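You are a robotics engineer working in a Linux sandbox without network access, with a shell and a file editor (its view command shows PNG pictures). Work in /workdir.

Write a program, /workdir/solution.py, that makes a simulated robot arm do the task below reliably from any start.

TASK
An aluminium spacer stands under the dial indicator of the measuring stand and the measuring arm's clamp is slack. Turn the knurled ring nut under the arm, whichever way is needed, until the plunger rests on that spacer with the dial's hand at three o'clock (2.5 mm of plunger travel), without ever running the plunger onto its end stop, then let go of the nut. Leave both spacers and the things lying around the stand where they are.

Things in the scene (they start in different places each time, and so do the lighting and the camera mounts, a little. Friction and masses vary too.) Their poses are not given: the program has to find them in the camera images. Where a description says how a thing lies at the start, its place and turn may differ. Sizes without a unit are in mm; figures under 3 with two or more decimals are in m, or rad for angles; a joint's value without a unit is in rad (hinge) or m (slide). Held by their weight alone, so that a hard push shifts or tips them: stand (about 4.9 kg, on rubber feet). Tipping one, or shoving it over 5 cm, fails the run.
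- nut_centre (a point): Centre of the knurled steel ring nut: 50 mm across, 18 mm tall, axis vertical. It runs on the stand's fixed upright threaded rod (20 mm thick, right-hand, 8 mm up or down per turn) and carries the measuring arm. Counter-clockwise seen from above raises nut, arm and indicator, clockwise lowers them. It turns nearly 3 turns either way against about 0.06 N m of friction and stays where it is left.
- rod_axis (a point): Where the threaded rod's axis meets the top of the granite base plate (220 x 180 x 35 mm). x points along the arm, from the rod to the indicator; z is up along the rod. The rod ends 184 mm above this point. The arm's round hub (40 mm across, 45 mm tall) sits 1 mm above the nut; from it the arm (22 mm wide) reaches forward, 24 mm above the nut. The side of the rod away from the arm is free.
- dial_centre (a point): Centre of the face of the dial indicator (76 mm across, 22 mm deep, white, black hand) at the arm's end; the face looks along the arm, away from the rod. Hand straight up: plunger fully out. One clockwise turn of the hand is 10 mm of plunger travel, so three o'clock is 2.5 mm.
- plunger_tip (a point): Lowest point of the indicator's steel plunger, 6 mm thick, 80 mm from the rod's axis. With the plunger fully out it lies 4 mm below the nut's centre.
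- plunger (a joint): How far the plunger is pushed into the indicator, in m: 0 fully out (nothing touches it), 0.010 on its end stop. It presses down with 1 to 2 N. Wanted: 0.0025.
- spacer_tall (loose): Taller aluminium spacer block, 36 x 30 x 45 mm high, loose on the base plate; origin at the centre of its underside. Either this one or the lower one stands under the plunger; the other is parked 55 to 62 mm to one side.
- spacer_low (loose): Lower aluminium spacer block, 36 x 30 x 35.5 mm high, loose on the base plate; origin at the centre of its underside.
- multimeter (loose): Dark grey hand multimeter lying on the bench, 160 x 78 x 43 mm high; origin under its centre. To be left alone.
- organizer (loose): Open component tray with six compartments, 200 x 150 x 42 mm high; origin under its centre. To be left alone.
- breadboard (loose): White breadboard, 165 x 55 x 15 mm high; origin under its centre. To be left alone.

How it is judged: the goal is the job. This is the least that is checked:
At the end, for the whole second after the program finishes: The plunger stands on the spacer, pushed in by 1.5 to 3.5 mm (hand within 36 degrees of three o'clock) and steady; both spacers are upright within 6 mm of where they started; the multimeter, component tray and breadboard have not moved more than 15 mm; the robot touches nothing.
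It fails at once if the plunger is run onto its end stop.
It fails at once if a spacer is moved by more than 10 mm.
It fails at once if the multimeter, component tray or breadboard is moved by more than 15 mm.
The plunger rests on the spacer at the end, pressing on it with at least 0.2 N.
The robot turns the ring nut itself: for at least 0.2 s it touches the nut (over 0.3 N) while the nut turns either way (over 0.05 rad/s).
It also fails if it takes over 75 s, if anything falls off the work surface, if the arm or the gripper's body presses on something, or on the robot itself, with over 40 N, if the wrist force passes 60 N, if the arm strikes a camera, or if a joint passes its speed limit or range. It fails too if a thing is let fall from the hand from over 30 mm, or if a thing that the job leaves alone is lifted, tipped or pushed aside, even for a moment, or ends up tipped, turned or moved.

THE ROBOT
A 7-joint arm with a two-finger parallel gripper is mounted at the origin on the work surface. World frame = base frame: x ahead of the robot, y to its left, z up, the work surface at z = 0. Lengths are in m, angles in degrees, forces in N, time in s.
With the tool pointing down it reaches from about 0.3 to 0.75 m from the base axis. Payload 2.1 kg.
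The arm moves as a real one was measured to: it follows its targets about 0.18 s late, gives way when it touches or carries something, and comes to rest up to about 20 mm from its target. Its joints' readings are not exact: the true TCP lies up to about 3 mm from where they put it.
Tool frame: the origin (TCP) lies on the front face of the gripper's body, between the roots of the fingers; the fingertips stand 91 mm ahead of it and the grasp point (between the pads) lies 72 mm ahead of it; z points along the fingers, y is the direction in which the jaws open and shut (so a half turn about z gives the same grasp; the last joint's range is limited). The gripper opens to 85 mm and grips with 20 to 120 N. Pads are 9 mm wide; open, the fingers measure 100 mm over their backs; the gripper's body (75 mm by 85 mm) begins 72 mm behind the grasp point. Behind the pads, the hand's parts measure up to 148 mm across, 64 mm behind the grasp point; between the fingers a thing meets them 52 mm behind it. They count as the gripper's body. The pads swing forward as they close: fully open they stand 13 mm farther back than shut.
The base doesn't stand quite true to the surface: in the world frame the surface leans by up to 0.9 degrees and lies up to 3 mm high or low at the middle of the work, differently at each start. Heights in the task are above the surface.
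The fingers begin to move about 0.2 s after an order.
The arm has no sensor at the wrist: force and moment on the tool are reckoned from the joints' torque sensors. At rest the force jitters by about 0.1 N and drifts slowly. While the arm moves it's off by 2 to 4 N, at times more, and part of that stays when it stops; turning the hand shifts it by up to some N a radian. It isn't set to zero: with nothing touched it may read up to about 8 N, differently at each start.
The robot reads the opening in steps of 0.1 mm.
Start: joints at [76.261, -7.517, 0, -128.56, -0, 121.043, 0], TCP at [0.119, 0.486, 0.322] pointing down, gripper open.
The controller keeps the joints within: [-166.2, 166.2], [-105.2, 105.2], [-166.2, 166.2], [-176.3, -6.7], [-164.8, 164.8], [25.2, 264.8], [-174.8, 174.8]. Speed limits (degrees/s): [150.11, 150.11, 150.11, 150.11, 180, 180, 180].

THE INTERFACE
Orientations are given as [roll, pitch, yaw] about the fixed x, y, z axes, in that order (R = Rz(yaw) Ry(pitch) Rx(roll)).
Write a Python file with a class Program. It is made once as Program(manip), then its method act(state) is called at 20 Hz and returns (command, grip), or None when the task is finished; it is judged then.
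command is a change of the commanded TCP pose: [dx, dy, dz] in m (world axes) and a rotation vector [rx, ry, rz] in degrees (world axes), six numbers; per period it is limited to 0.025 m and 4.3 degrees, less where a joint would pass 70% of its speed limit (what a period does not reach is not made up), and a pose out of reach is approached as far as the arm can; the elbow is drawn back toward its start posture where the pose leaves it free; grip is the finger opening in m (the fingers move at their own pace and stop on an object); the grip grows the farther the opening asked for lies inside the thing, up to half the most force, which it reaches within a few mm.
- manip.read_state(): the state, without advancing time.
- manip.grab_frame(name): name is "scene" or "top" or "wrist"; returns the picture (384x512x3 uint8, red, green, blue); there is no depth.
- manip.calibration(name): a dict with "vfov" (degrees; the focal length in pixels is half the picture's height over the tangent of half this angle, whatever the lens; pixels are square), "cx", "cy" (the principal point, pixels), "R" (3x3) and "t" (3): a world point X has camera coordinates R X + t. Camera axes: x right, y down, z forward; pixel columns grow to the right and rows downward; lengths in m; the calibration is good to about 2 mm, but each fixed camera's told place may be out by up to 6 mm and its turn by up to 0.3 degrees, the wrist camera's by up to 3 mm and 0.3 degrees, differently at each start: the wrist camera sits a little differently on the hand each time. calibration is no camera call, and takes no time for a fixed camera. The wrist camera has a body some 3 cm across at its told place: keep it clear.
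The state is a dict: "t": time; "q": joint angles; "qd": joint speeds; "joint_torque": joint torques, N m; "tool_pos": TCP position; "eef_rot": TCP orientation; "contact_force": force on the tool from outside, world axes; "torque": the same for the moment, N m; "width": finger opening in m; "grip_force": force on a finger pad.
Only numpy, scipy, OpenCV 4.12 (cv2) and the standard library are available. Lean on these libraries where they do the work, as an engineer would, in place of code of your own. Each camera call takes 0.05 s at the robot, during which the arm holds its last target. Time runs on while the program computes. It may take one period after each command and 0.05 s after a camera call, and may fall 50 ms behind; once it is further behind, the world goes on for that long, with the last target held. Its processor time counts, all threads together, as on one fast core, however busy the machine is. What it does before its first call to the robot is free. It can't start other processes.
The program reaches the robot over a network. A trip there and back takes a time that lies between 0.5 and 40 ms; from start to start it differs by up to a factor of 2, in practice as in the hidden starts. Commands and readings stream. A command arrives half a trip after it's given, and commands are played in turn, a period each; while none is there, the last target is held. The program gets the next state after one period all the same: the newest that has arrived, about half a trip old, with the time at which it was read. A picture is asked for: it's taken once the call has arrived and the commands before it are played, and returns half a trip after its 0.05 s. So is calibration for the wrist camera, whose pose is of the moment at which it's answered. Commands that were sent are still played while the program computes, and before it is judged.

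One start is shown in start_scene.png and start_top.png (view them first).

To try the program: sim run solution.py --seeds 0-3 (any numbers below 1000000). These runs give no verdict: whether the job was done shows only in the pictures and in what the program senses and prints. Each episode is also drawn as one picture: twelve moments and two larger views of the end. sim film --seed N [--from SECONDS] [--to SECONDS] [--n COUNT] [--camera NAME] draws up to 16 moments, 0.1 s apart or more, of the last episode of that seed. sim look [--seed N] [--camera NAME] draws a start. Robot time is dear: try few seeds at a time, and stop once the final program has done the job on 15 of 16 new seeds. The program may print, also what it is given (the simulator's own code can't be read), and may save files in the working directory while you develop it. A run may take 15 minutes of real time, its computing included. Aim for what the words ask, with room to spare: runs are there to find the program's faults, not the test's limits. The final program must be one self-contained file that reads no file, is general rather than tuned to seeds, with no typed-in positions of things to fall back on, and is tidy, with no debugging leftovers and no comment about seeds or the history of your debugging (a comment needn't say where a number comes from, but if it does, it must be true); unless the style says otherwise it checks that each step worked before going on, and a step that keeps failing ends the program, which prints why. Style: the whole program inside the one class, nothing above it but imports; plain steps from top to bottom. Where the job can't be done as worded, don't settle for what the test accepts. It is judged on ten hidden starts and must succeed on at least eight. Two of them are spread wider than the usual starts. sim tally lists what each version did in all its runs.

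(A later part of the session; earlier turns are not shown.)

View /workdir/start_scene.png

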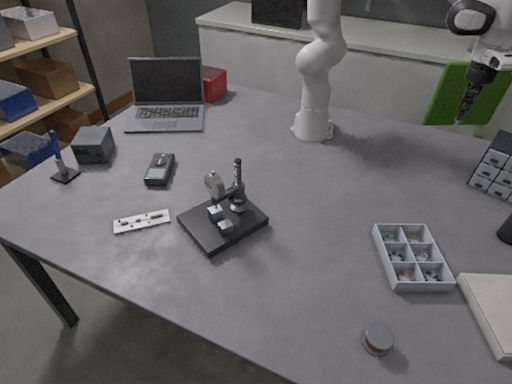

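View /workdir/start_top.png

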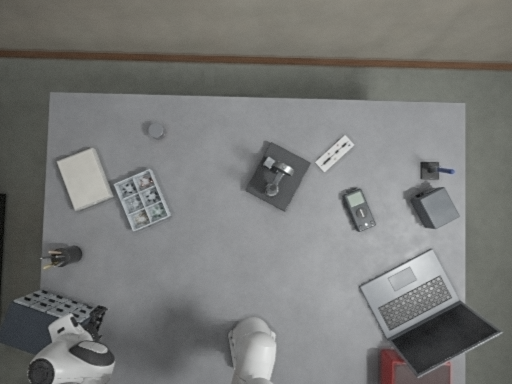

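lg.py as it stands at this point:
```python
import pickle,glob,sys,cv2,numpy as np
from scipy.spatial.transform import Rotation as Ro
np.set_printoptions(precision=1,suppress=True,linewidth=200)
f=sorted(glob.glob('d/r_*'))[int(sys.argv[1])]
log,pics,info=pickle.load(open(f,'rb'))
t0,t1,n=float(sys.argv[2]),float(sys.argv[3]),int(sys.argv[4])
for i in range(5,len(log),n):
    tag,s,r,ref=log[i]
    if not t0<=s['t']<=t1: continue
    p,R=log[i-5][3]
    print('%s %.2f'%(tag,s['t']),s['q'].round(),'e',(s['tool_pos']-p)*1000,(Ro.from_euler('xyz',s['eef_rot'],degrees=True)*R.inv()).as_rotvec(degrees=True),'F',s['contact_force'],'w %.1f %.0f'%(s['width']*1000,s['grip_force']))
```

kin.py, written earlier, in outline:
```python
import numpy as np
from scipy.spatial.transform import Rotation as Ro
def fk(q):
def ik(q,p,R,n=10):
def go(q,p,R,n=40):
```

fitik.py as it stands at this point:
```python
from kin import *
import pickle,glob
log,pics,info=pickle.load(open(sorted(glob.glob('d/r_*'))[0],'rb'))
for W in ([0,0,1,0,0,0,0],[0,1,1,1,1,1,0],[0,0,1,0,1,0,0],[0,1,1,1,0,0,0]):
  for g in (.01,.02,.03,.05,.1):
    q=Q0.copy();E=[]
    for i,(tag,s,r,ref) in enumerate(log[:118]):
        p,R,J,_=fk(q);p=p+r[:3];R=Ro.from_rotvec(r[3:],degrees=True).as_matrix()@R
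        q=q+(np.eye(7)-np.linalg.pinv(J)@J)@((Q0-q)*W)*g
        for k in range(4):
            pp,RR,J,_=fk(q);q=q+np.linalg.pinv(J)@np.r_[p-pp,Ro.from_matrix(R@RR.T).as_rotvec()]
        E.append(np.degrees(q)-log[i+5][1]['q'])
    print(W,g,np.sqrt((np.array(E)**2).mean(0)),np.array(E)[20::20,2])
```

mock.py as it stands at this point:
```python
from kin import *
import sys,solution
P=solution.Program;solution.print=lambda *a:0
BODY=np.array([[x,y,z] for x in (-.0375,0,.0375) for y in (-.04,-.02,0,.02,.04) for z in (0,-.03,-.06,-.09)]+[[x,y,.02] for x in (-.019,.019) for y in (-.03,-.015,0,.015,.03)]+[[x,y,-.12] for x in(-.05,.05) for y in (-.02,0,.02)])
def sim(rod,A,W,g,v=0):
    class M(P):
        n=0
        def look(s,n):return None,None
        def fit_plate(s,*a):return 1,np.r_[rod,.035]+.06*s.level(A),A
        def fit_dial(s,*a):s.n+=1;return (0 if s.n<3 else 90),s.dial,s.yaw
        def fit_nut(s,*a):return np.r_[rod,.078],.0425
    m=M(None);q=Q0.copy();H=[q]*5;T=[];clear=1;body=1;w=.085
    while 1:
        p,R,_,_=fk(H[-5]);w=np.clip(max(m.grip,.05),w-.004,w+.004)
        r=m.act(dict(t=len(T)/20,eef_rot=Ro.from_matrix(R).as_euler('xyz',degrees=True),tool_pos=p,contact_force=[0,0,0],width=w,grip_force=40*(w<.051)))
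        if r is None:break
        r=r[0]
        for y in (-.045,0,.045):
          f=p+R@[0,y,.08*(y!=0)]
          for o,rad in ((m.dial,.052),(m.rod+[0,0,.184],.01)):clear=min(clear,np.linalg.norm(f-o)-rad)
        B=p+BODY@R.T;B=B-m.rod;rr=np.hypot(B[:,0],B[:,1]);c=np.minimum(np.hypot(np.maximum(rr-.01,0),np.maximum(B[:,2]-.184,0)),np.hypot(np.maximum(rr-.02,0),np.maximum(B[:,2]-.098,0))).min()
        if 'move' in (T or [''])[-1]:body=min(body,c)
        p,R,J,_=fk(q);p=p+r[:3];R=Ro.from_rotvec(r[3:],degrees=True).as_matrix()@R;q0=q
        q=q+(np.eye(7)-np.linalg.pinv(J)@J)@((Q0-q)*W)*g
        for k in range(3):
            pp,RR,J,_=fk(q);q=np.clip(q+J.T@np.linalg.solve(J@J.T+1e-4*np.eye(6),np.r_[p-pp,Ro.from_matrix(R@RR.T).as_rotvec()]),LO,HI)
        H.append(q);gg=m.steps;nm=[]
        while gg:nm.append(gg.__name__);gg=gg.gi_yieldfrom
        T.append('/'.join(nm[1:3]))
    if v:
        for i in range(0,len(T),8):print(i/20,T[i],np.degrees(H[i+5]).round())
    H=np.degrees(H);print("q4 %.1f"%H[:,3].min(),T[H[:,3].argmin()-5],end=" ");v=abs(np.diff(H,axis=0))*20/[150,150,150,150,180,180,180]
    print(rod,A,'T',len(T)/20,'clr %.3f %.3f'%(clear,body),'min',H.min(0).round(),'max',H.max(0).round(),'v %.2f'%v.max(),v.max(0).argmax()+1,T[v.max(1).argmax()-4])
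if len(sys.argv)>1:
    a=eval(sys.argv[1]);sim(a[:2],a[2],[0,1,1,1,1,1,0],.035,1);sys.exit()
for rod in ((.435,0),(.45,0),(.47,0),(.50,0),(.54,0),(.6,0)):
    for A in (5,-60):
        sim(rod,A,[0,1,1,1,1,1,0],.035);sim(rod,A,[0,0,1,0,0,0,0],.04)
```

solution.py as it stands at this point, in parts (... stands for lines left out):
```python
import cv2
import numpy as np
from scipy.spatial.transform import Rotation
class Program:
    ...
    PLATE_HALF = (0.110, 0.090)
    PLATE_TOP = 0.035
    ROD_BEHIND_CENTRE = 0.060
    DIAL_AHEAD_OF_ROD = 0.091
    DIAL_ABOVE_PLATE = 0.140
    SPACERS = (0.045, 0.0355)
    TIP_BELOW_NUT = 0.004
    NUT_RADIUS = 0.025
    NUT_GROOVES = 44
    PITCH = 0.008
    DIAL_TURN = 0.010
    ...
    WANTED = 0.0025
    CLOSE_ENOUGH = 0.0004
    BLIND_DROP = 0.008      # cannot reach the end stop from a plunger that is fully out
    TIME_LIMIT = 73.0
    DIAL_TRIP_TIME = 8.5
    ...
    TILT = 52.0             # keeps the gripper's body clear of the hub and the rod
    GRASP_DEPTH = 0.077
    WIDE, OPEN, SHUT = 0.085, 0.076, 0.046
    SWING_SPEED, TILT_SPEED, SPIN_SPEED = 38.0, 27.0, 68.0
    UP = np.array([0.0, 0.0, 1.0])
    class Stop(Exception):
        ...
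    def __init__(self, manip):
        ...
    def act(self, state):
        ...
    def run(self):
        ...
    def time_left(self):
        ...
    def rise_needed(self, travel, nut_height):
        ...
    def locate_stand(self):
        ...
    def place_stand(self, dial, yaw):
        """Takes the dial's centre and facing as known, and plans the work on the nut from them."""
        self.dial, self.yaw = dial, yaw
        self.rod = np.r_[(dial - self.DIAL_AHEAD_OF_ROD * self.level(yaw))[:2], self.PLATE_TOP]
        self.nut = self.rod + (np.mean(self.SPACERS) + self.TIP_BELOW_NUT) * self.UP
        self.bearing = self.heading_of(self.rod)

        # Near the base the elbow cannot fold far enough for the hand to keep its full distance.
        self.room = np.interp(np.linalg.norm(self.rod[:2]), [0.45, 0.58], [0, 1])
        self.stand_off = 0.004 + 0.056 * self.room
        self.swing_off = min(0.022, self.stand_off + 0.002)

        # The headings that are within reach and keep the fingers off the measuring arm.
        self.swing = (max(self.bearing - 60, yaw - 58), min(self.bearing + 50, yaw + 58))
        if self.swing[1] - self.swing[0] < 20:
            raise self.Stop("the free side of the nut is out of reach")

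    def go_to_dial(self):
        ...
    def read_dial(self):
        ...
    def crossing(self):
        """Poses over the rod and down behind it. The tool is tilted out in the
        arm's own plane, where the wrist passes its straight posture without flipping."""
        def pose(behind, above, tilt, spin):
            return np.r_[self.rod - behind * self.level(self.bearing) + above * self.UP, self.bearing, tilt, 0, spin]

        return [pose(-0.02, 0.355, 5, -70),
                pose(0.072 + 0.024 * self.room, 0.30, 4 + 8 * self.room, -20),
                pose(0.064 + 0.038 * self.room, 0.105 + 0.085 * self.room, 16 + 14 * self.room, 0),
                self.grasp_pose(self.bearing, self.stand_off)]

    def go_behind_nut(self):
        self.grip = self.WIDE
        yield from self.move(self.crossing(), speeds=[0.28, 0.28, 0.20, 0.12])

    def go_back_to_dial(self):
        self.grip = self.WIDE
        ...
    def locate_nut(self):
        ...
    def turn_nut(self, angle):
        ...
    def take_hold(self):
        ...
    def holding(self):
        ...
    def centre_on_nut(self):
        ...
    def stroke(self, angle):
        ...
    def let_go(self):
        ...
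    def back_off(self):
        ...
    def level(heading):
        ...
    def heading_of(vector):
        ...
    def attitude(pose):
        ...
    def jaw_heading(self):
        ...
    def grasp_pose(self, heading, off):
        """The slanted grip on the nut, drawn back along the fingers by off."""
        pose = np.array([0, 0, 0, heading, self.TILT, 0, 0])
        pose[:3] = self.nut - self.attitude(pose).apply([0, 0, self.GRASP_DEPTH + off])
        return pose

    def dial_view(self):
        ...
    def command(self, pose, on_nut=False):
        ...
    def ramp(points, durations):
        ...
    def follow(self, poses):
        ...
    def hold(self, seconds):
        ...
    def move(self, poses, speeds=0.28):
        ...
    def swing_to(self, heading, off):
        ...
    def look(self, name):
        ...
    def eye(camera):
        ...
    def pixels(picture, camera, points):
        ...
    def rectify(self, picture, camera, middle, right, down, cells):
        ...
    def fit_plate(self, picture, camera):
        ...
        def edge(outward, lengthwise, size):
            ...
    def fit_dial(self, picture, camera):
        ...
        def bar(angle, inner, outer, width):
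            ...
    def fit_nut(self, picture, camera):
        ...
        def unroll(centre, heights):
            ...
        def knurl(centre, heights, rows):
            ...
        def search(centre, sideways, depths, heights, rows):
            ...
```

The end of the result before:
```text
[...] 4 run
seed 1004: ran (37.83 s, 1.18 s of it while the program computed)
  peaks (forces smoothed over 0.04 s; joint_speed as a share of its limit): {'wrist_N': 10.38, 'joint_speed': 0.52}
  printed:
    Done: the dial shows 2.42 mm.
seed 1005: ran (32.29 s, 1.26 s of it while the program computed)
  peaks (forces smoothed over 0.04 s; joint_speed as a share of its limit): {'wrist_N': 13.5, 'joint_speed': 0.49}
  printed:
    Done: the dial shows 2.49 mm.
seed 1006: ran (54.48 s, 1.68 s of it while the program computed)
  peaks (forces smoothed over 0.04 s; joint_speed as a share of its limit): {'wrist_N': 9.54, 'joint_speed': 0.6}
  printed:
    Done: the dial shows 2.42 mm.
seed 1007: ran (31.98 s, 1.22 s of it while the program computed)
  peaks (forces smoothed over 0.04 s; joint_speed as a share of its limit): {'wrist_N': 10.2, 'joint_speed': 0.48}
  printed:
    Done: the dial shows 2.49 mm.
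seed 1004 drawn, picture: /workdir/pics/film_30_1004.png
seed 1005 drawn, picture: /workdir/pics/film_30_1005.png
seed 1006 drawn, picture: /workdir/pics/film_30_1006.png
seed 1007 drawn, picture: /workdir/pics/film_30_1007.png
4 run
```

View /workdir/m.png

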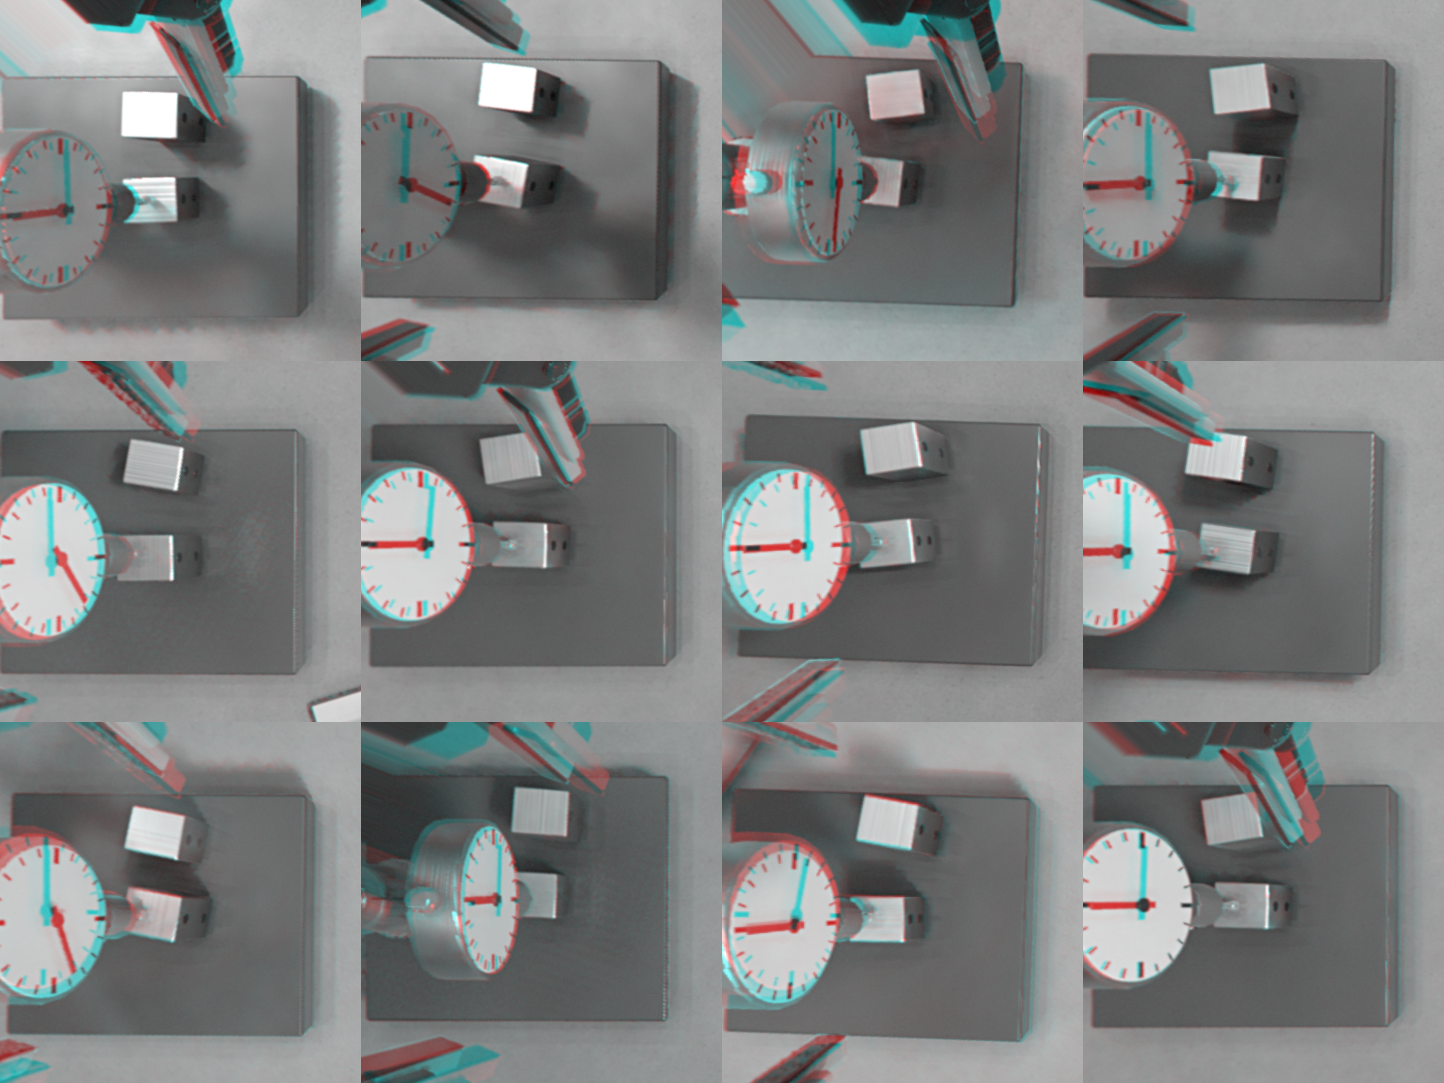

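```bash
cd /workdir; cat solution.py wrap.txt > dbg.py; sim run dbg.py --seeds 1002; python3 lg.py -1 4.5 12 2 | cut -d/ -f2-
```

```text
seed 1002: ran (10.98 s, 1.04 s of it while the program computed)
  peaks (forces smoothed over 0.04 s; joint_speed as a share of its limit): {'wrist_N': 1.31, 'joint_speed': 0.71}
  printed:
    plate 0.84 r 0.627 beta -7 rel -34
    5.0 hand (np.float64(232.7), -45.5)
    5.6 hand (np.float64(232.2), -45.5)
    qmin [  -7.3  -13.4  -25.1 -152.2  -96.6   97.5 -130.5] qmax [ 76.  43.   0. -57.   3. 186.  90.] err 59 go_behind_nut/move
    Stopped at 9.7 s: the arm is blocked or cannot follow its path
seed 1002 drawn, picture: /workdir/pics/film_31_1002.png
1 run
move 4.53 [  -0.   43.  -18.  -57.    3.   98. -130.] e [ 8.   0.5 -6.8] [ 0.1  1.4 -0.1] F [-0.1  1.9  0.6] w 85.0 0
hold 4.62 [  -0.   43.  -18.  -57.    3.   99. -130.] e [10.1  2.3 -5.6] [0.4 1.1 0.2] F [0.2 1.5 0.9] w 85.0 0
hold 4.72 [  -1.   43.  -17.  -57.    3.   99. -130.] e [11.8  3.2 -3.4] [0.5 0.6 0.3] F [-0.5  1.6  1.3] w 85.0 0
hold 4.83 [  -1.   42.  -17.  -57.    3.  100. -130.] e [12.1  2.7 -1.1] [0.4 0.2 0.5] F [-0.   2.7  0.3] w 85.0 0
hold 4.92 [  -1.   42.  -16.  -58.    2.  100. -130.] e [10.9  1.3  0.8] [ 0.3 -0.1  0.6] F [0.9 2.5 0.1] w 85.0 0
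hold 5.54 [  -1.   39.  -15.  -62.    1.  102. -130.] e [ 2.1 -0.2  2.6] [ 0.5 -0.1  0.7] F [1.2 1.3 2. ] w 85.0 0
move 6.16 [  -1.   38.  -15.  -63.    1.  102. -130.] e [ 0.7 -0.   1.8] [0.4 0.  0.9] F [1.3 1.6 1.4] w 85.0 0
move 6.26 [  -1.   38.  -15.  -63.    1.  102. -130.] e [ 0.6 -0.   1.8] [0.4 0.  0.9] F [1.5 1.7 1.7] w 85.0 0
move 6.36 [  -2.   38.  -15.  -63.    1.  102. -130.] e [ 0.5 -0.2  1.5] [0.3 0.  1. ] F [1.5 2.2 1.6] w 85.0 0
move 6.46 [  -2.   38.  -14.  -63.    0.  102. -130.] e [ 0.4 -0.4  1.1] [0.2 0.1 1.1] F [1.1 2.1 1.6] w 85.0 0
move 6.56 [  -2.   38.  -14.  -64.    0.  103. -130.] e [ 0.8 -1.   0.3] [0.2 0.  0.9] F [1.1 1.6 2.1] w 85.0 0
move 6.66 [  -2.   37.  -14.  -65.    0.  103. -127.] e [ 2.3 -2.1 -0.8] [ 0.2 -0.1  0.6] F [1.3 0.9 1.6] w 85.0 0
move 6.76 [  -2.   36.  -13.  -67.    0.  104. -124.] e [ 4.6 -4.2 -1.6] [ 0.  -0.1  0.5] F [2.2 1.1 0. ] w 85.0 0
move 6.86 [  -1.   34.  -13.  -69.    0.  105. -118.] e [ 7.  -6.2 -1.6] [-0.4 -0.1  0.5] F [ 0.6 -1.6  1.1] w 85.0 0
move 6.96 [  -0.   31.  -13.  -73.    0.  106. -112.] e [ 8.9 -6.3 -0.4] [-0.8  0.1  0.8] F [ 0.6 -0.2  0.1] w 85.0 0
move 7.06 [   1.   28.  -13.  -77.    0.  107. -104.] e [ 9.4 -4.4  1.7] [-1.3  0.3  1. ] F [ 0.4 -0.9  0.2] w 85.0 0
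move 7.16 [  2.  24. -13. -81.   0. 108. -97.] e [ 8.1 -2.1  3.9] [-1.6  0.5  1.1] F [-0.1 -1.   0.5] w 85.0 0
move 7.26 [  3.  21. -13. -85.   0. 109. -89.] e [ 5.8 -0.3  5.4] [-1.8  0.5  1. ] F [1.3 0.4 1.3] w 85.0 0
move 7.36 [  4.  17. -13. -89.   1. 110. -82.] e [3.5 0.7 5.8] [-1.7  0.5  0.9] F [-0.4 -1.   1.2] w 85.0 0
move 7.46 [  5.  14. -13. -94.   1. 112. -74.] e [1.8 0.6 5.5] [-1.5  0.5  0.7] F [ 1.2 -0.7  2.1] w 85.0 0
move 7.56 [  5.  10. -13. -99.   1. 114. -67.] e [ 0.9 -0.1  4.6] [-1.3  0.3  0.5] F [0.9 0.1 1.6] w 85.0 0
move 7.66 [   5.    7.  -12. -104.    1.  117.  -60.] e [ 0.7 -0.7  3. ] [-0.8  0.2  0.2] F [ 1.1 -1.7  2.5] w 85.0 0
move 7.76 [   5.    4.  -12. -109.    1.  121.  -52.] e [ 0.8 -0.6  0.9] [-0.2  0.2  0. ] F [-0.1 -1.7  2.5] w 85.0 0
move 7.86 [   5.    1.  -12. -114.    1.  124.  -45.] e [ 0.7  0.6 -1.5] [ 0.4  0.1 -0.2] F [-0.7 -1.4  2.6] w 85.0 0
move 7.96 [   5.   -1.  -12. -120.    1.  128.  -38.] e [ 0.4  2.3 -3.5] [ 0.9  0.  -0.2] F [-0.2 -2.5  0.9] w 85.0 0
move 8.06 [   5.   -4.  -11. -124.    0.  131.  -31.] e [-0.3  3.3 -4.2] [ 0.9 -0.1 -0.1] F [-1.8 -1.8  1.7] w 85.0 0
move 8.16 [   4.   -7.  -10. -129.   -1.  135.  -25.] e [-1.4  3.6 -3.5] [ 0.7 -0.2  0. ] F [-1.2 -3.5  2.1] w 85.0 0
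move 8.26 [   3.   -8.   -9. -133.   -1.  139.  -20.] e [-3.1  3.3 -1.9] [ 0.5 -0.4  0. ] F [-1.7 -1.9  2.9] w 85.0 0
move 8.36 [   2.  -10.   -8. -137.   -2.  144.  -15.] e [-5.1  2.8 -0.2] [ 0.3 -0.5 -0.1] F [-3.2 -1.4  2.6] w 85.0 0
move 8.46 [   1.  -10.   -8. -141.   -2.  150.  -11.] e [-6.9  2.1  1. ] [ 0.2 -0.6 -0.3] F [-1.8 -2.1  3. ] w 85.0 0
move 8.56 [  -0.   -9.   -7. -145.   -3.  157.   -8.] e [-9.7  1.6  2.8] [ 0.1 -0.6 -0.5] F [-2.1 -3.   2.8] w 85.0 0
move 8.66 [  -1.   -9.   -6. -148.   -3.  163.   -4.] e [-11.7   1.2   4.7] [-0.1 -0.6 -0.5] F [-2.8 -1.5  2.9] w 85.0 0
move 8.76 [  -2.   -7.   -5. -150.   -4.  170.   -1.] e [-12.    0.6   5.6] [-0.3 -0.5 -0.5] F [-3.2 -1.7  2. ] w 85.0 0
move 8.86 [  -4.   -5.   -4. -152.   -7.  176.    4.] e [-10.7   0.1   5.4] [-0.7 -0.4 -0.4] F [-3.3 -1.9  2.5] w 85.0 0
move 8.96 [  -7.   -2.   -3. -152.  -16.  182.   12.] e [-8.6  0.6  4.7] [-1.1  0.4 -0.1] F [-2.4 -1.8  2.5] w 85.0 0
move 9.06 [  -7.   -0.   -5. -152.  -28.  184.   23.] e [-8.   3.5  6.2] [-0.7  2.1  0.1] F [-2.9 -1.6  1.6] w 85.0 0
move 9.16 [  -6.    0.   -8. -151.  -41.  186.   34.] e [-7.1  5.6 12.7] [-0.1  3.9  0. ] F [-2.9 -2.1  0.7] w 85.0 0
move 9.26 [  -4.    1.  -12. -149.  -54.  186.   46.] e [-4.6  7.7 23.2] [ 0.4  5.5 -0.2] F [-3.5 -3.1 -0.1] w 85.0 0
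move 9.36 [  -2.    1.  -15. -146.  -66.  186.   58.] e [-1.2 12.2 34.4] [ 0.9  7.1 -0.2] F [-2.9 -1.4  1.7] w 85.0 0
move 9.46 [  -2.    2.  -15. -144.  -78.  186.   71.] e [ 1.6 19.  43.8] [ 1.2  8.9 -0.1] F [-2.8 -2.7  1.8] w 85.0 0
move 9.56 [  -3.    3.  -13. -141.  -91.  186.   84.] e [ 2.6 26.7 49.7] [ 1.6 10.8  0.3] F [-2.8 -3.4  1.3] w 85.0 0
```

```bash
cd /workdir; export OMP_NUM_THREADS=1 OPENBLAS_NUM_THREADS=1; cat >> kin.py <<'E'
VM=np.radians([150,150,150,150,180,180,180])*.7/20
def ikstep(q,r,W,g,lam,it=3):
    p,R,J,_=fk(q);p=p+r[:3];R=Ro.from_rotvec(r[3:],degrees=True).as_matrix()@R;q0=q
    q=q+(np.eye(7)-J.T@np.linalg.solve(J@J.T+1e-8*np.eye(6),J))@((Q0-q)*W)*g
    for k in range(it):
        pp,RR,J,_=fk(q);q=np.clip(q+J.T@np.linalg.solve(J@J.T+lam*np.eye(6),np.r_[p-pp,Ro.from_matrix(R@RR.T).as_rotvec()]),LO,HI)
    return q0+(q-q0)/max(1,(abs(q-q0)/VM).max())
E
cat > fitik.py <<'E'
from kin import *
import pickle,glob,itertools,multiprocessing as mp
F=sorted(glob.glob('d/r_*'));L=[pickle.load(open(f,'rb'))[0] for f in F[-9:]]
def ev(a):
    W,g,lam=a;o=[]
    for log in L:
        q=Q0.copy();E=[]
        for i,(tag,s,r,ref) in enumerate(log[:min(175,len(log)-5)]):
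            q=ikstep(q,r,W,g,lam);E.append(np.degrees(q)-log[i+4][1]['q'])
        o.append(np.sqrt((np.array(E)[:,[0,2,4]]**2).mean()))
    return a,np.array(o)
for a,o in mp.Pool(4).map(ev,list(itertools.product(([0,0,1,0,0,0,0],[0,1,1,1,1,1,0],[0,0,1,0,1,0,0]),(.03,.036,.042),(1e-4,2.5e-3)))):print(a,o.round(1))
E
python3 fitik.py; python3 - <<'E'
import pickle,glob,numpy as np
for f in sorted(glob.glob('d/r_*'))[4:]:
    log,_,(rod,a)=pickle.load(open(f,'rb'));Q=np.array([l[1]['q'] for l in log]);k=np.nonzero(np.diff(Q[:,5]>180))[0]
    print('%.3f'%np.hypot(*rod[:2]),[tuple(Q[i,[1,2,4]].round().astype(int).tolist()) for i in k])
E
```

```text
([0, 0, 1, 0, 0, 0, 0], 0.03, 0.0001) [1.8 2.1 2.6 3.  2.4 1.1 3.2 1.3 1.7]
([0, 0, 1, 0, 0, 0, 0], 0.03, 0.0025) [1.4 2.3 2.4 2.4 4.4 1.7 3.5 2.4 8.7]
([0, 0, 1, 0, 0, 0, 0], 0.036, 0.0001) [1.2 2.3 1.2 1.7 2.2 1.3 2.  1.9 1.6]
([0, 0, 1, 0, 0, 0, 0], 0.036, 0.0025) [1.4 2.5 1.2 1.8 4.3 1.9 3.  2.8 8.8]
([0, 0, 1, 0, 0, 0, 0], 0.042, 0.0001) [2.1 2.9 1.4 1.4 2.5 2.2 1.4 2.6 2.5]
([0, 0, 1, 0, 0, 0, 0], 0.042, 0.0025) [2.3 3.  1.4 2.  4.5 2.5 3.  3.3 9.2]
([0, 1, 1, 1, 1, 1, 0], 0.03, 0.0001) [1.4 2.4 1.1 1.5 2.5 1.2 1.3 1.5 1.7]
([0, 1, 1, 1, 1, 1, 0], 0.03, 0.0025) [1.6 2.6 1.1 2.1 4.4 2.  3.1 2.5 8.9]
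([0, 1, 1, 1, 1, 1, 0], 0.036, 0.0001) [2.3 2.5 1.6 2.4 2.7 1.8 2.1 1.7 2.4]
([0, 1, 1, 1, 1, 1, 0], 0.036, 0.0025) [2.5 2.7 1.5 2.9 4.5 2.5 3.7 2.7 9.2]
([0, 1, 1, 1, 1, 1, 0], 0.042, 0.0001) [3.1 2.9 2.7 3.3 3.2 2.4 2.9 2.2 3.3]
([0, 1, 1, 1, 1, 1, 0], 0.042, 0.0025) [3.3 3.1 2.6 3.6 4.8 3.1 4.3 3.  9.5]
([0, 0, 1, 0, 1, 0, 0], 0.03, 0.0001) [1.3 2.5 1.5 1.4 2.5 1.1 1.3 1.5 1.5]
([0, 0, 1, 0, 1, 0, 0], 0.03, 0.0025) [1.3 2.7 1.4 1.7 4.5 1.8 2.8 2.5 8.8]
([0, 0, 1, 0, 1, 0, 0], 0.036, 0.0001) [1.5 2.5 1.1 1.4 2.5 1.3 1.3 1.6 1.7]
([0, 0, 1, 0, 1, 0, 0], 0.036, 0.0025) [1.7 2.7 1.1 2.1 4.5 2.1 3.1 2.6 8.9]
([0, 0, 1, 0, 1, 0, 0], 0.042, 0.0001) [2.4 2.9 2.1 2.2 3.  1.9 1.9 2.1 2.6]
([0, 0, 1, 0, 1, 0, 0], 0.042, 0.0025) [2.5 3.  2.1 2.8 4.7 2.6 3.6 2.9 9.2]
0.601 [(-12, 0, -5), (-6, -12, -9), (-12, 2, -2), (-6, -6, 1)]
0.513 [(-28, 2, 3)]
0.595 [(-13, 2, -4), (-5, -8, -3), (-13, 2, 0), (-8, -4, 7)]
0.635 [(-5, -1, -9), (-1, 7, 1), (-5, 1, 0), (-2, -15, -11)]
0.622 [(-8, 1, -8), (-2, -17, -10), (-8, 3, -6), (-3, -12, -5)]
0.513 [(-13, 2, 1), (-12, 1, 14)]
0.520 [(-13, 4, 4), (-12, 2, 1)]
0.609 [(-7, -2, -8), (-3, 18, 11)]
0.564 [(-14, 4, -1), (-10, -3, 1), (-14, 6, 6), (-10, -1, 14)]
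0.556 [(-13, 3, -2), (-11, -2, -13)]
0.448 [(-15, 5, 8), (-16, 5, 28)]
0.553 [(-14, 4, 1), (-11, -3, 2)]
0.582 [(-12, 3, -2), (-8, -3, 1), (-12, 5, 1), (-8, 0, 6)]
0.452 [(-9, 6, 9), (-9, 5, 22)]
0.654 [(0, -7, -4), (4, 14, -3)]
0.651 [(0, -6, -6), (3, 21, -3)]
0.455 [(-9, 3, 5), (-9, 1, 16), (-9, 6, 9), (-9, 6, 16)]
0.626 [(-3, -3, -11)]
```

```bash
cd /workdir; export OMP_NUM_THREADS=1 OPENBLAS_NUM_THREADS=1; cat > mc.py <<'E'
from kin import *
import sys,importlib,multiprocessing as mp
mod=importlib.import_module(sys.argv[1]);P=mod.Program;mod.print=lambda *a:0
def sim(a):
    r0,seed=a;rng=np.random.default_rng(seed);b=rng.uniform(-18,18);A=b+rng.uniform(-65,12);rod=r0*P.level(b)[:2]
    seq=[[0,90],[230,90],[0,rng.choice([70,110]),90]][seed%3];db=np.radians(rng.uniform(.3,1.1,7));dy=rng.uniform(-4,4);dp=np.r_[rng.uniform(-.008,.008,2),0]
    class M(P):
        n=0
        def look(s,n):return None,None
        def fit_plate(s,*a):return 1,np.r_[rod,.035]+.06*s.level(A)+dp,A+dy
        def fit_dial(s,*a):s.n+=1;return seq[(s.n-1)//2],np.r_[rod,.175]+.091*s.level(A),A
        def fit_nut(s,*a):return np.r_[rod,.078],.0405
    m=M(None);q=Q0.copy();qa=q.copy();C=[q]*2;H=[];w=.085;err=0;T=[]
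    while 1:
        e=C[-2]-qa;qa=qa+.33*(e-np.clip(e,-db,db));p,R,_,_=fk(qa);w=np.clip(max(m.grip,.05),w-.004,w+.004);H.append(qa)
        r=m.act(dict(t=len(H)/20,eef_rot=Ro.from_matrix(R).as_euler('xyz',degrees=True),tool_pos=p,contact_force=[0,0,0],width=w,grip_force=40*(w<.051)))
        if r is None:break
        if m.steps.gi_yieldfrom.__name__ in('go_behind_nut','go_back_to_dial'):err=max(err,np.linalg.norm(p-m.targets[0][:3]))
        q=ikstep(q,r[0],[0,0,1,0,1,0,0],.033,1e-4);C.append(q)
    H=np.degrees(H);k=np.nonzero(np.diff(H[:,5]>180))[0]
    return m.n==2*len(seq),err*1e3,H[k,1].max() if len(k) else 99,abs(H[k,4]).max() if len(k) else 99,abs(H[:,2]).max(),H[:,3].min(),len(H)/20
N=int(sys.argv[3]) if len(sys.argv)>3 else 12
with mp.Pool(4) as pool:
  for r0 in eval(sys.argv[2]):
    R=np.array(pool.map(sim,[(r0,s) for s in range(N)]),float)
    print(r0,'ok %d/%d'%(R[:,0].sum(),N),'err',np.sort(R[:,1])[-4:].round(),'q2@pole %.0f q5@pole %.0f q3 %.0f'%tuple(R[:,2:5].max(0)),'q4 %.1f T %.1f'%(R[:,5].min(),R[:,6].mean()),flush=True)
E
time python3 mc.py solution .45,.48,.52,.56,.6,.63,.66,.69 24
```

```text
0.45 ok 24/24 err [20. 20. 20. 21.] q2@pole -7 q5@pole 11 q3 35 q4 -175.8 T 36.2
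0.48 ok 24/24 err [19. 20. 20. 20.] q2@pole -9 q5@pole 9 q3 34 q4 -174.5 T 36.5
0.52 ok 24/24 err [20. 21. 22. 22.] q2@pole -9 q5@pole 12 q3 33 q4 -171.6 T 36.2
0.56 ok 24/24 err [21. 22. 23. 23.] q2@pole -8 q5@pole 17 q3 37 q4 -167.6 T 36.1
0.6 ok 24/24 err [27. 29. 33. 34.] q2@pole -4 q5@pole 18 q3 42 q4 -162.5 T 36.2
0.63 ok 24/24 err [33. 34. 41. 45.] q2@pole 63 q5@pole 73 q3 64 q4 -158.0 T 36.1
0.66 ok 24/24 err [40. 40. 43. 44.] q2@pole 67 q5@pole 71 q3 68 q4 -150.3 T 36.2
0.69 ok 14/24 err [50. 53. 54. 58.] q2@pole 99 q5@pole 99 q3 66 q4 -147.3 T 25.3

real	1m25.831s
user	5m17.820s
sys	0m0.092s
```

```bash
cd /workdir; export OMP_NUM_THREADS=1 OPENBLAS_NUM_THREADS=1; mk(){ python3 - "$@" <<'E'
import sys
n,rho,h,t2,t3=sys.argv[1:]
s=open('solution.py').read()
s=s.replace("pose(0.072 + 0.024 * self.room, 0.30, 4 + 8 * self.room, -20)",f"pose(max(0.072 + 0.024 * self.room, np.linalg.norm(self.rod[:2]) - {rho}), 0.30, 4 + {t2} * self.room, -20)")
s=s.replace("pose(0.064 + 0.038 * self.room, 0.105 + 0.085 * self.room, 16 + 14 * self.room, 0)",f"pose(max(0.064 + 0.038 * self.room, np.linalg.norm(self.rod[:2]) - {rho}), 0.105 + {h} * self.room, 16 + {t3} * self.room, 0)")
open(n+'.py','w').write(s)
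E
}; mk va .47 .12 20 30; mk vb .47 .085 12 24; mk vc .49 .14 24 36; for v in va vb vc; do echo $v; python3 mc.py $v .5,.54,.58,.63,.69 12; done
```

```text
va
0.5 ok 12/12 err [18. 19. 20. 21.] q2@pole -13 q5@pole 11 q3 33 q4 -172.4 T 35.8
0.54 ok 12/12 err [19. 19. 20. 20.] q2@pole -15 q5@pole 16 q3 35 q4 -169.4 T 35.3
0.58 ok 12/12 err [18. 19. 20. 22.] q2@pole -17 q5@pole 21 q3 40 q4 -166.6 T 36.8
0.63 ok 12/12 err [19. 19. 20. 20.] q2@pole -17 q5@pole 29 q3 50 q4 -164.5 T 36.9
0.69 ok 8/12 err [36. 36. 41. 54.] q2@pole 99 q5@pole 99 q3 66 q4 -163.6 T 27.9
vb
0.5 ok 12/12 err [18. 19. 20. 21.] q2@pole -10 q5@pole 11 q3 33 q4 -172.1 T 36.2
0.54 ok 12/12 err [19. 20. 20. 21.] q2@pole -11 q5@pole 15 q3 35 q4 -169.0 T 35.8
0.58 ok 12/12 err [18. 19. 20. 23.] q2@pole -12 q5@pole 22 q3 40 q4 -165.7 T 36.2
0.63 ok 12/12 err [24. 25. 27. 33.] q2@pole -11 q5@pole 30 q3 50 q4 -162.8 T 36.5
0.69 ok 7/12 err [41. 41. 41. 54.] q2@pole 99 q5@pole 99 q3 66 q4 -161.9 T 27.1
vc
0.5 ok 12/12 err [19. 19. 20. 21.] q2@pole -14 q5@pole 12 q3 33 q4 -172.6 T 35.5
0.54 ok 12/12 err [19. 19. 19. 20.] q2@pole -17 q5@pole 16 q3 35 q4 -169.8 T 35.8
0.58 ok 12/12 err [19. 19. 20. 22.] q2@pole -18 q5@pole 20 q3 40 q4 -166.5 T 37.7
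0.63 ok 12/12 err [19. 19. 19. 20.] q2@pole -16 q5@pole 27 q3 50 q4 -162.9 T 37.7
0.69 ok 8/12 err [36. 41. 41. 54.] q2@pole 99 q5@pole 99 q3 66 q4 -161.9 T 28.0
```

```bash
cd /workdir; export OMP_NUM_THREADS=1 OPENBLAS_NUM_THREADS=1; python3 - <<'E'
s=open('mc.py').read()
s=s.replace("        if m.steps.gi_y","        g=m.steps;nm=[]\n        while g:nm.append(g.__name__);g=g.gi_yieldfrom\n        T.append('/'.join(nm[1:3]))\n        if m.steps.gi_y")
s=s.replace("    return m.n==","    if len(sys.argv)>4:i=abs(H[:,2]).argmax();j=H[:,3].argmax();print(r0,'rel %.0f'%(A-b),m.n==2*len(seq),T[-1],H[-1].round(),'| q3',T[i-1],H[i].round(),'| q4',T[j-1],H[j,3].round(),flush=True)\n    return m.n==")
open('mc.py','w').write(s)
E
python3 mc.py va .66,.69 12 v
```

```text
0.66 rel 8 True read_dial/hold [  16.   50.  -16.  -46.  -11.   98. -124.] | q3 go_back_to_dial/swing_to [ -86.   59.   68. -135.  -23.  177.  -59.] | q4 read_dial/hold -46.0
0.66 rel -44 True read_dial/hold [   5.   38.   -8.  -64.   -2.  107. -127.] | q3 go_back_to_dial/swing_to [   7.   38.   25. -122.   78.  239.  -33.] | q4 read_dial/hold -64.0
0.66 rel -47 True read_dial/hold [ -16.   39.   -8.  -62.    0.  105. -128.] | q3 go_back_to_dial/swing_to [ -20.   42.   34. -119.   73.  243.  -37.] | q4 read_dial/hold -62.0
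0.66 rel -42 True read_dial/hold [ -10.   39.   -4.  -61.   -5.  105. -126.] | q3 go_back_to_dial/swing_to [ -31.   48.   51. -124.   62.  249.  -42.] | q4 go_behind_nut/move -61.0
0.66 rel -26 True read_dial/hold [  23.   42.  -11.  -57.   -7.  104. -125.] | q3 go_back_to_dial/swing_to [ -58.   47.   56. -140.  -30.  198.  -35.] | q4 read_dial/hold -56.0
0.66 rel -39 True read_dial/hold [   6.   39.  -12.  -63.   -2.  107. -127.] | q3 go_back_to_dial/swing_to [ -21.   47.   50. -125.   61.  248.  -42.] | q4 read_dial/hold -62.0
0.66 rel 4 True read_dial/hold [  19.   50.  -15.  -45.  -11.   97. -124.] | q3 go_back_to_dial/swing_to [ -82.   58.   66. -137.  -29.  179.  -52.] | q4 read_dial/hold -45.0
0.66 rel -3 True read_dial/hold [  19.   49.   -4.  -45.  -16.   97. -122.] | q3 turn_nut/swing_to [ -35.   42.   25. -123.  -73.  210.   15.] | q4 go_behind_nut/move -45.0
0.66 rel -43 True read_dial/hold [  17.   39.  -13.  -62.    1.  105. -129.] | q3 go_back_to_dial/swing_to [  -9.   48.   51. -123.   61.  249.  -43.] | q4 read_dial/hold -62.0
0.66 rel 11 True read_dial/hold [   6.   48.   -6.  -47.  -19.   98. -121.] | q3 turn_nut/stroke [  43.   46.  -29. -119.   80.  206.  -16.] | q4 go_behind_nut/move -47.0
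0.66 rel -49 True read_dial/hold [  14.   37.   -7.  -65.    0.  107. -128.] | q3 turn_nut/stroke [   6.   51.   35. -109.   70.  244.  -43.] | q4 read_dial/hold -63.0
0.66 rel -27 True read_dial/hold [ -10.   41.   -5.  -58.  -10.  104. -123.] | q3 go_back_to_dial/swing_to [ -26.   44.   42. -121.   67.  245.  -40.] | q4 go_behind_nut/move -58.0
0.66 ok 12/12 err [20. 20. 23. 25.] q2@pole 67 q5@pole 72 q3 68 q4 -163.8 T 37.7
0.69 rel 8 True read_dial/hold [  14.   61.  -20.  -27.   -5.   90. -126.] | q3 go_back_to_dial/swing_to [ -80.   59.   66. -131.  -18.  177.  -61.] | q4 read_dial/hold -27.0
0.69 rel -47 True read_dial/hold [ -13.   39.  -10.  -62.   -3.  109. -126.] | q3 go_back_to_dial/swing_to [ -28.   47.   41. -115.   67.  243.  -44.] | q4 read_dial/hold -62.0
0.69 rel -26 False go_behind_nut/move [  17.   71.  -10.  -10.   -0.   78. -110.] | q3 go_to_dial/move [ 47.  13. -18. -94.  -8. 111. -93.] | q4 go_behind_nut/move -10.0
0.69 rel -44 True read_dial/hold [   7.   41.   -9.  -59.   -4.  108. -126.] | q3 go_back_to_dial/swing_to [  -2.   43.   34. -115.   72.  242.  -40.] | q4 read_dial/hold -59.0
0.69 rel -3 False go_behind_nut/move [  15.   71.  -15.   -9.    2.   76. -105.] | q3 go_behind_nut/move [  22.   60.  -19.  -27.   -3.   91. -127.] | q4 go_behind_nut/move -9.0
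0.69 rel 11 False go_behind_nut/move [  -1.   72.  -16.   -9.    1.   75. -105.] | q3 go_to_dial/move [ 35.  15. -22. -93. -14. 111. -95.] | q4 go_behind_nut/move -9.0
0.69 rel -42 True read_dial/hold [  -9.   42.   -5.  -56.   -7.  106. -124.] | q3 go_back_to_dial/swing_to [ -37.   52.   56. -121.   56.  247.  -50.] | q4 go_back_to_dial/swing_to -49.0
0.69 rel -39 True read_dial/hold [   5.   45.  -12.  -52.   -2.  104. -126.] | q3 go_back_to_dial/swing_to [ -26.   53.   55. -120.   56.  247.  -51.] | q4 go_back_to_dial/swing_to -50.0
0.69 rel 4 True read_dial/hold [  17.   61.  -19.  -26.   -5.   90. -127.] | q3 go_back_to_dial/swing_to [ -76.   58.   66. -131.  -19.  178.  -59.] | q4 read_dial/hold -26.0
0.69 rel -43 True read_dial/hold [  18.   42.  -15.  -57.    0.  107. -127.] | q3 go_back_to_dial/swing_to [ -19.   55.   59. -122.   53.  248.  -54.] | q4 go_back_to_dial/swing_to -27.0
0.69 rel -49 True read_dial/hold [  17.   38.   -8.  -65.   -3.  111. -126.] | q3 turn_nut/stroke [   1.   56.   40. -104.   65.  244.  -50.] | q4 read_dial/hold -64.0
0.69 rel -27 False go_behind_nut/move [ -13.   71.   -8.   -9.   -2.   78. -112.] | q3 go_back_to_dial/swing_to [ -34.   49.   49. -119.   60.  245.  -47.] | q4 go_behind_nut/move -9.0
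0.69 ok 8/12 err [36. 36. 41. 54.] q2@pole 99 q5@pole 99 q3 66 q4 -163.6 T 27.9
```

```bash
cd /workdir; export OMP_NUM_THREADS=1 OPENBLAS_NUM_THREADS=1; python3 - <<'E'
s=open('solution.py').read()
def rep(a,b):
    global s
    assert a in s,a
    s=s.replace(a,b)
rep("        self.bearing = self.heading_of(self.rod)\n","        self.bearing, self.distance = self.heading_of(self.rod), np.linalg.norm(self.rod[:2])\n")
rep("np.interp(np.linalg.norm(self.rod[:2]), [0.45","np.interp(self.distance, [0.45")
rep("""        self.swing = (max(self.bearing - 60, yaw - 58), min(self.bearing + 50, yaw + 58))
""","""        far = np.interp(self.distance, [0.60, 0.69], [0, 1])
        self.swing = (max(self.bearing - 60 + 10 * far, yaw - 58), min(self.bearing + 50 - 25 * far, yaw + 58))
""")
a=s.index('        """Poses over the rod');b=s.index("    def go_behind_nut")
s=s[:a]+'''        """Poses over the rod and down behind it. The tool is tilted out in the arm's own plane
        with the upper arm leaning back, where the wrist passes its straight posture without flipping."""
        def pose(behind, farthest, height, tilt, spin):
            place = min(self.distance - behind, farthest) * self.level(self.bearing) + height * self.UP
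            return np.r_[place, self.bearing, tilt, 0, spin]

        room = self.room
        return [pose(-0.02, 0.63, 0.39, 5, -70),
                pose(0.072 + 0.024 * room, 0.48, 0.335, 4 + 22 * room, -20),
                pose(0.064 + 0.038 * room, 0.48, 0.14 + 0.13 * room, 16 + 33 * room, 0),
                self.grasp_pose(self.bearing, self.stand_off)]

'''+s[b:]
open('solution.py','w').write(s)
open('vb.py','w').write(s.replace("heading, self.TILT, 0, 0]","heading, self.TILT+4*np.interp(self.distance,[.58,.66],[0,1]), 0, 0]"))
E
python3 mc.py solution .63,.66,.69 24;python3 mc.py vb .63,.66,.69 24; sed -i 's/for rod in .*/for rod in ((.45,0),(.5,0),(.56,0),(.62,0),(.69,0)):/; s/sim(rod,A,\[0,1,1,1,1,1,0\],.035);sim(rod,A,\[0,0,1,0,0,0,0\],.04)/sim(rod,A,[0,0,1,0,1,0,0],.033)/; s/(5,-60)/(5,-30,-65)/' mock.py; python3 mock.py
```

```text
0.63 ok 24/24 err [19. 19. 19. 19.] q2@pole -17 q5@pole 23 q3 51 q4 -163.8 T 37.5
0.66 ok 24/24 err [19. 19. 19. 20.] q2@pole -17 q5@pole 30 q3 61 q4 -163.0 T 38.4
0.69 ok 17/24 err [37. 42. 50. 55.] q2@pole 99 q5@pole 99 q3 37 q4 -162.8 T 32.4
0.63 ok 24/24 err [19. 19. 19. 19.] q2@pole -17 q5@pole 22 q3 42 q4 -164.0 T 37.6
0.66 ok 24/24 err [18. 19. 19. 20.] q2@pole -17 q5@pole 27 q3 55 q4 -163.2 T 38.5
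0.69 ok 17/24 err [37. 42. 50. 55.] q2@pole 99 q5@pole 99 q3 36 q4 -162.9 T 32.4
q4 -174.6 go_behind_nut/move (0.45, 0) 5 T 37.65 clr 0.050 0.016 min [ -24.  -32.  -21. -175.  -74.   90. -126.] max [ 76.  32.  18. -83.  78. 252.   8.] v 0.42 5 turn_nut/swing_to
q4 -174.6 go_behind_nut/move (0.45, 0) -30 T 37.25 clr 0.048 0.016 min [ -23.  -32.  -27. -175.  -48.   95. -134.] max [ 76.  39.  26. -91.  95. 253.   5.] v 0.47 7 go_back_to_dial/move
q4 -174.6 go_behind_nut/move (0.45, 0) -65 T 43.65 clr 0.042 0.016 min [  -5.  -32.  -39. -175.   -4.  110. -140.] max [  76.   38.   21. -114.   99.  252.    9.] v 0.62 7 go_back_to_dial/move
q4 -171.2 go_behind_nut/move (0.5, 0) 5 T 37.45 clr 0.050 0.034 min [ -25.  -28.  -20. -171.  -75.   84. -129.] max [ 76.  38.  14. -64.  79. 245.   7.] v 0.43 5 turn_nut/swing_to
q4 -171.2 go_behind_nut/move (0.5, 0) -30 T 37.15 clr 0.048 0.034 min [ -27.  -28.  -25. -171.  -49.   91. -135.] max [ 76.  42.  28. -76.  96. 249.   5.] v 0.46 7 go_back_to_dial/move
q4 -171.2 go_behind_nut/move (0.5, 0) -65 T 44.3 clr 0.038 0.034 min [  -6.  -28.  -36. -171.   -7.  110. -141.] max [  76.   42.   26. -107.  100.  248.    5.] v 0.62 7 go_back_to_dial/move
q4 -166.9 go_behind_nut/move (0.56, 0) 5 T 37.85 clr 0.052 0.058 min [ -27.  -23.  -21. -167.  -78.   93. -126.] max [ 76.  38.  13. -65.  84. 237.  17.] v 0.47 5 go_back_to_dial/swing_to
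q4 -166.9 go_behind_nut/move (0.56, 0) -30 T 37.9 clr 0.049 0.058 min [ -34.  -23.  -24. -167.  -50.   89. -134.] max [ 76.  48.  34. -61.  98. 254.   8.] v 0.45 3 go_back_to_dial/move
q4 -166.9 go_behind_nut/move (0.56, 0) -65 T 44.95 clr 0.035 0.058 min [ -16.  -23.  -32. -167.  -16.  106. -141.] max [ 76.  48.  33. -93. 102. 254.   8.] v 0.59 7 go_back_to_dial/move
q4 -164.0 go_back_to_dial/move (0.62, 0) 5 T 38.65 clr 0.054 0.066 min [ -39.  -21.  -22. -164.  -80.  100. -124.] max [ 76.  45.  20. -61.  94. 240.  24.] v 0.52 5 turn_nut/stroke
q4 -164.0 go_behind_nut/move (0.62, 0) -30 T 38.7 clr 0.052 0.066 min [ -46.  -22.  -24. -164.  -54.   98. -130.] max [ 76.  55.  40. -61. 101. 257.  13.] v 0.62 3 go_back_to_dial/move
q4 -164.0 go_behind_nut/move (0.62, 0) -65 T 45.8 clr 0.043 0.066 min [ -27.  -22.  -29. -164.  -24.  101. -138.] max [ 76.  56.  40. -76. 104. 258.  13.] v 0.63 3 go_back_to_dial/move
q4 -163.5 go_behind_nut/move (0.69, 0) 5 T 42.65 clr 0.047 0.066 min [ -38.  -22.  -21. -163.  -38.   83. -127.] max [ 76.  64.  29. -18.  99. 243.  10.] v 1.93 4 go_to_dial/move
q4 -163.5 go_behind_nut/move (0.69, 0) -30 T 42.6 clr 0.054 0.066 min [ -38.  -22.  -24. -164.  -39.   91. -128.] max [ 76.  57.  29. -29. 100. 243.  10.] v 0.72 5 turn_nut/stroke
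q4 -163.5 go_behind_nut/move (0.69, 0) -65 T 49.4 clr 0.050 0.066 min [ -28.  -22.  -28. -163.  -27.  101. -132.] max [ 76.  60.  38. -60. 108. 252.  15.] v 1.02 5 turn_nut/stroke
```

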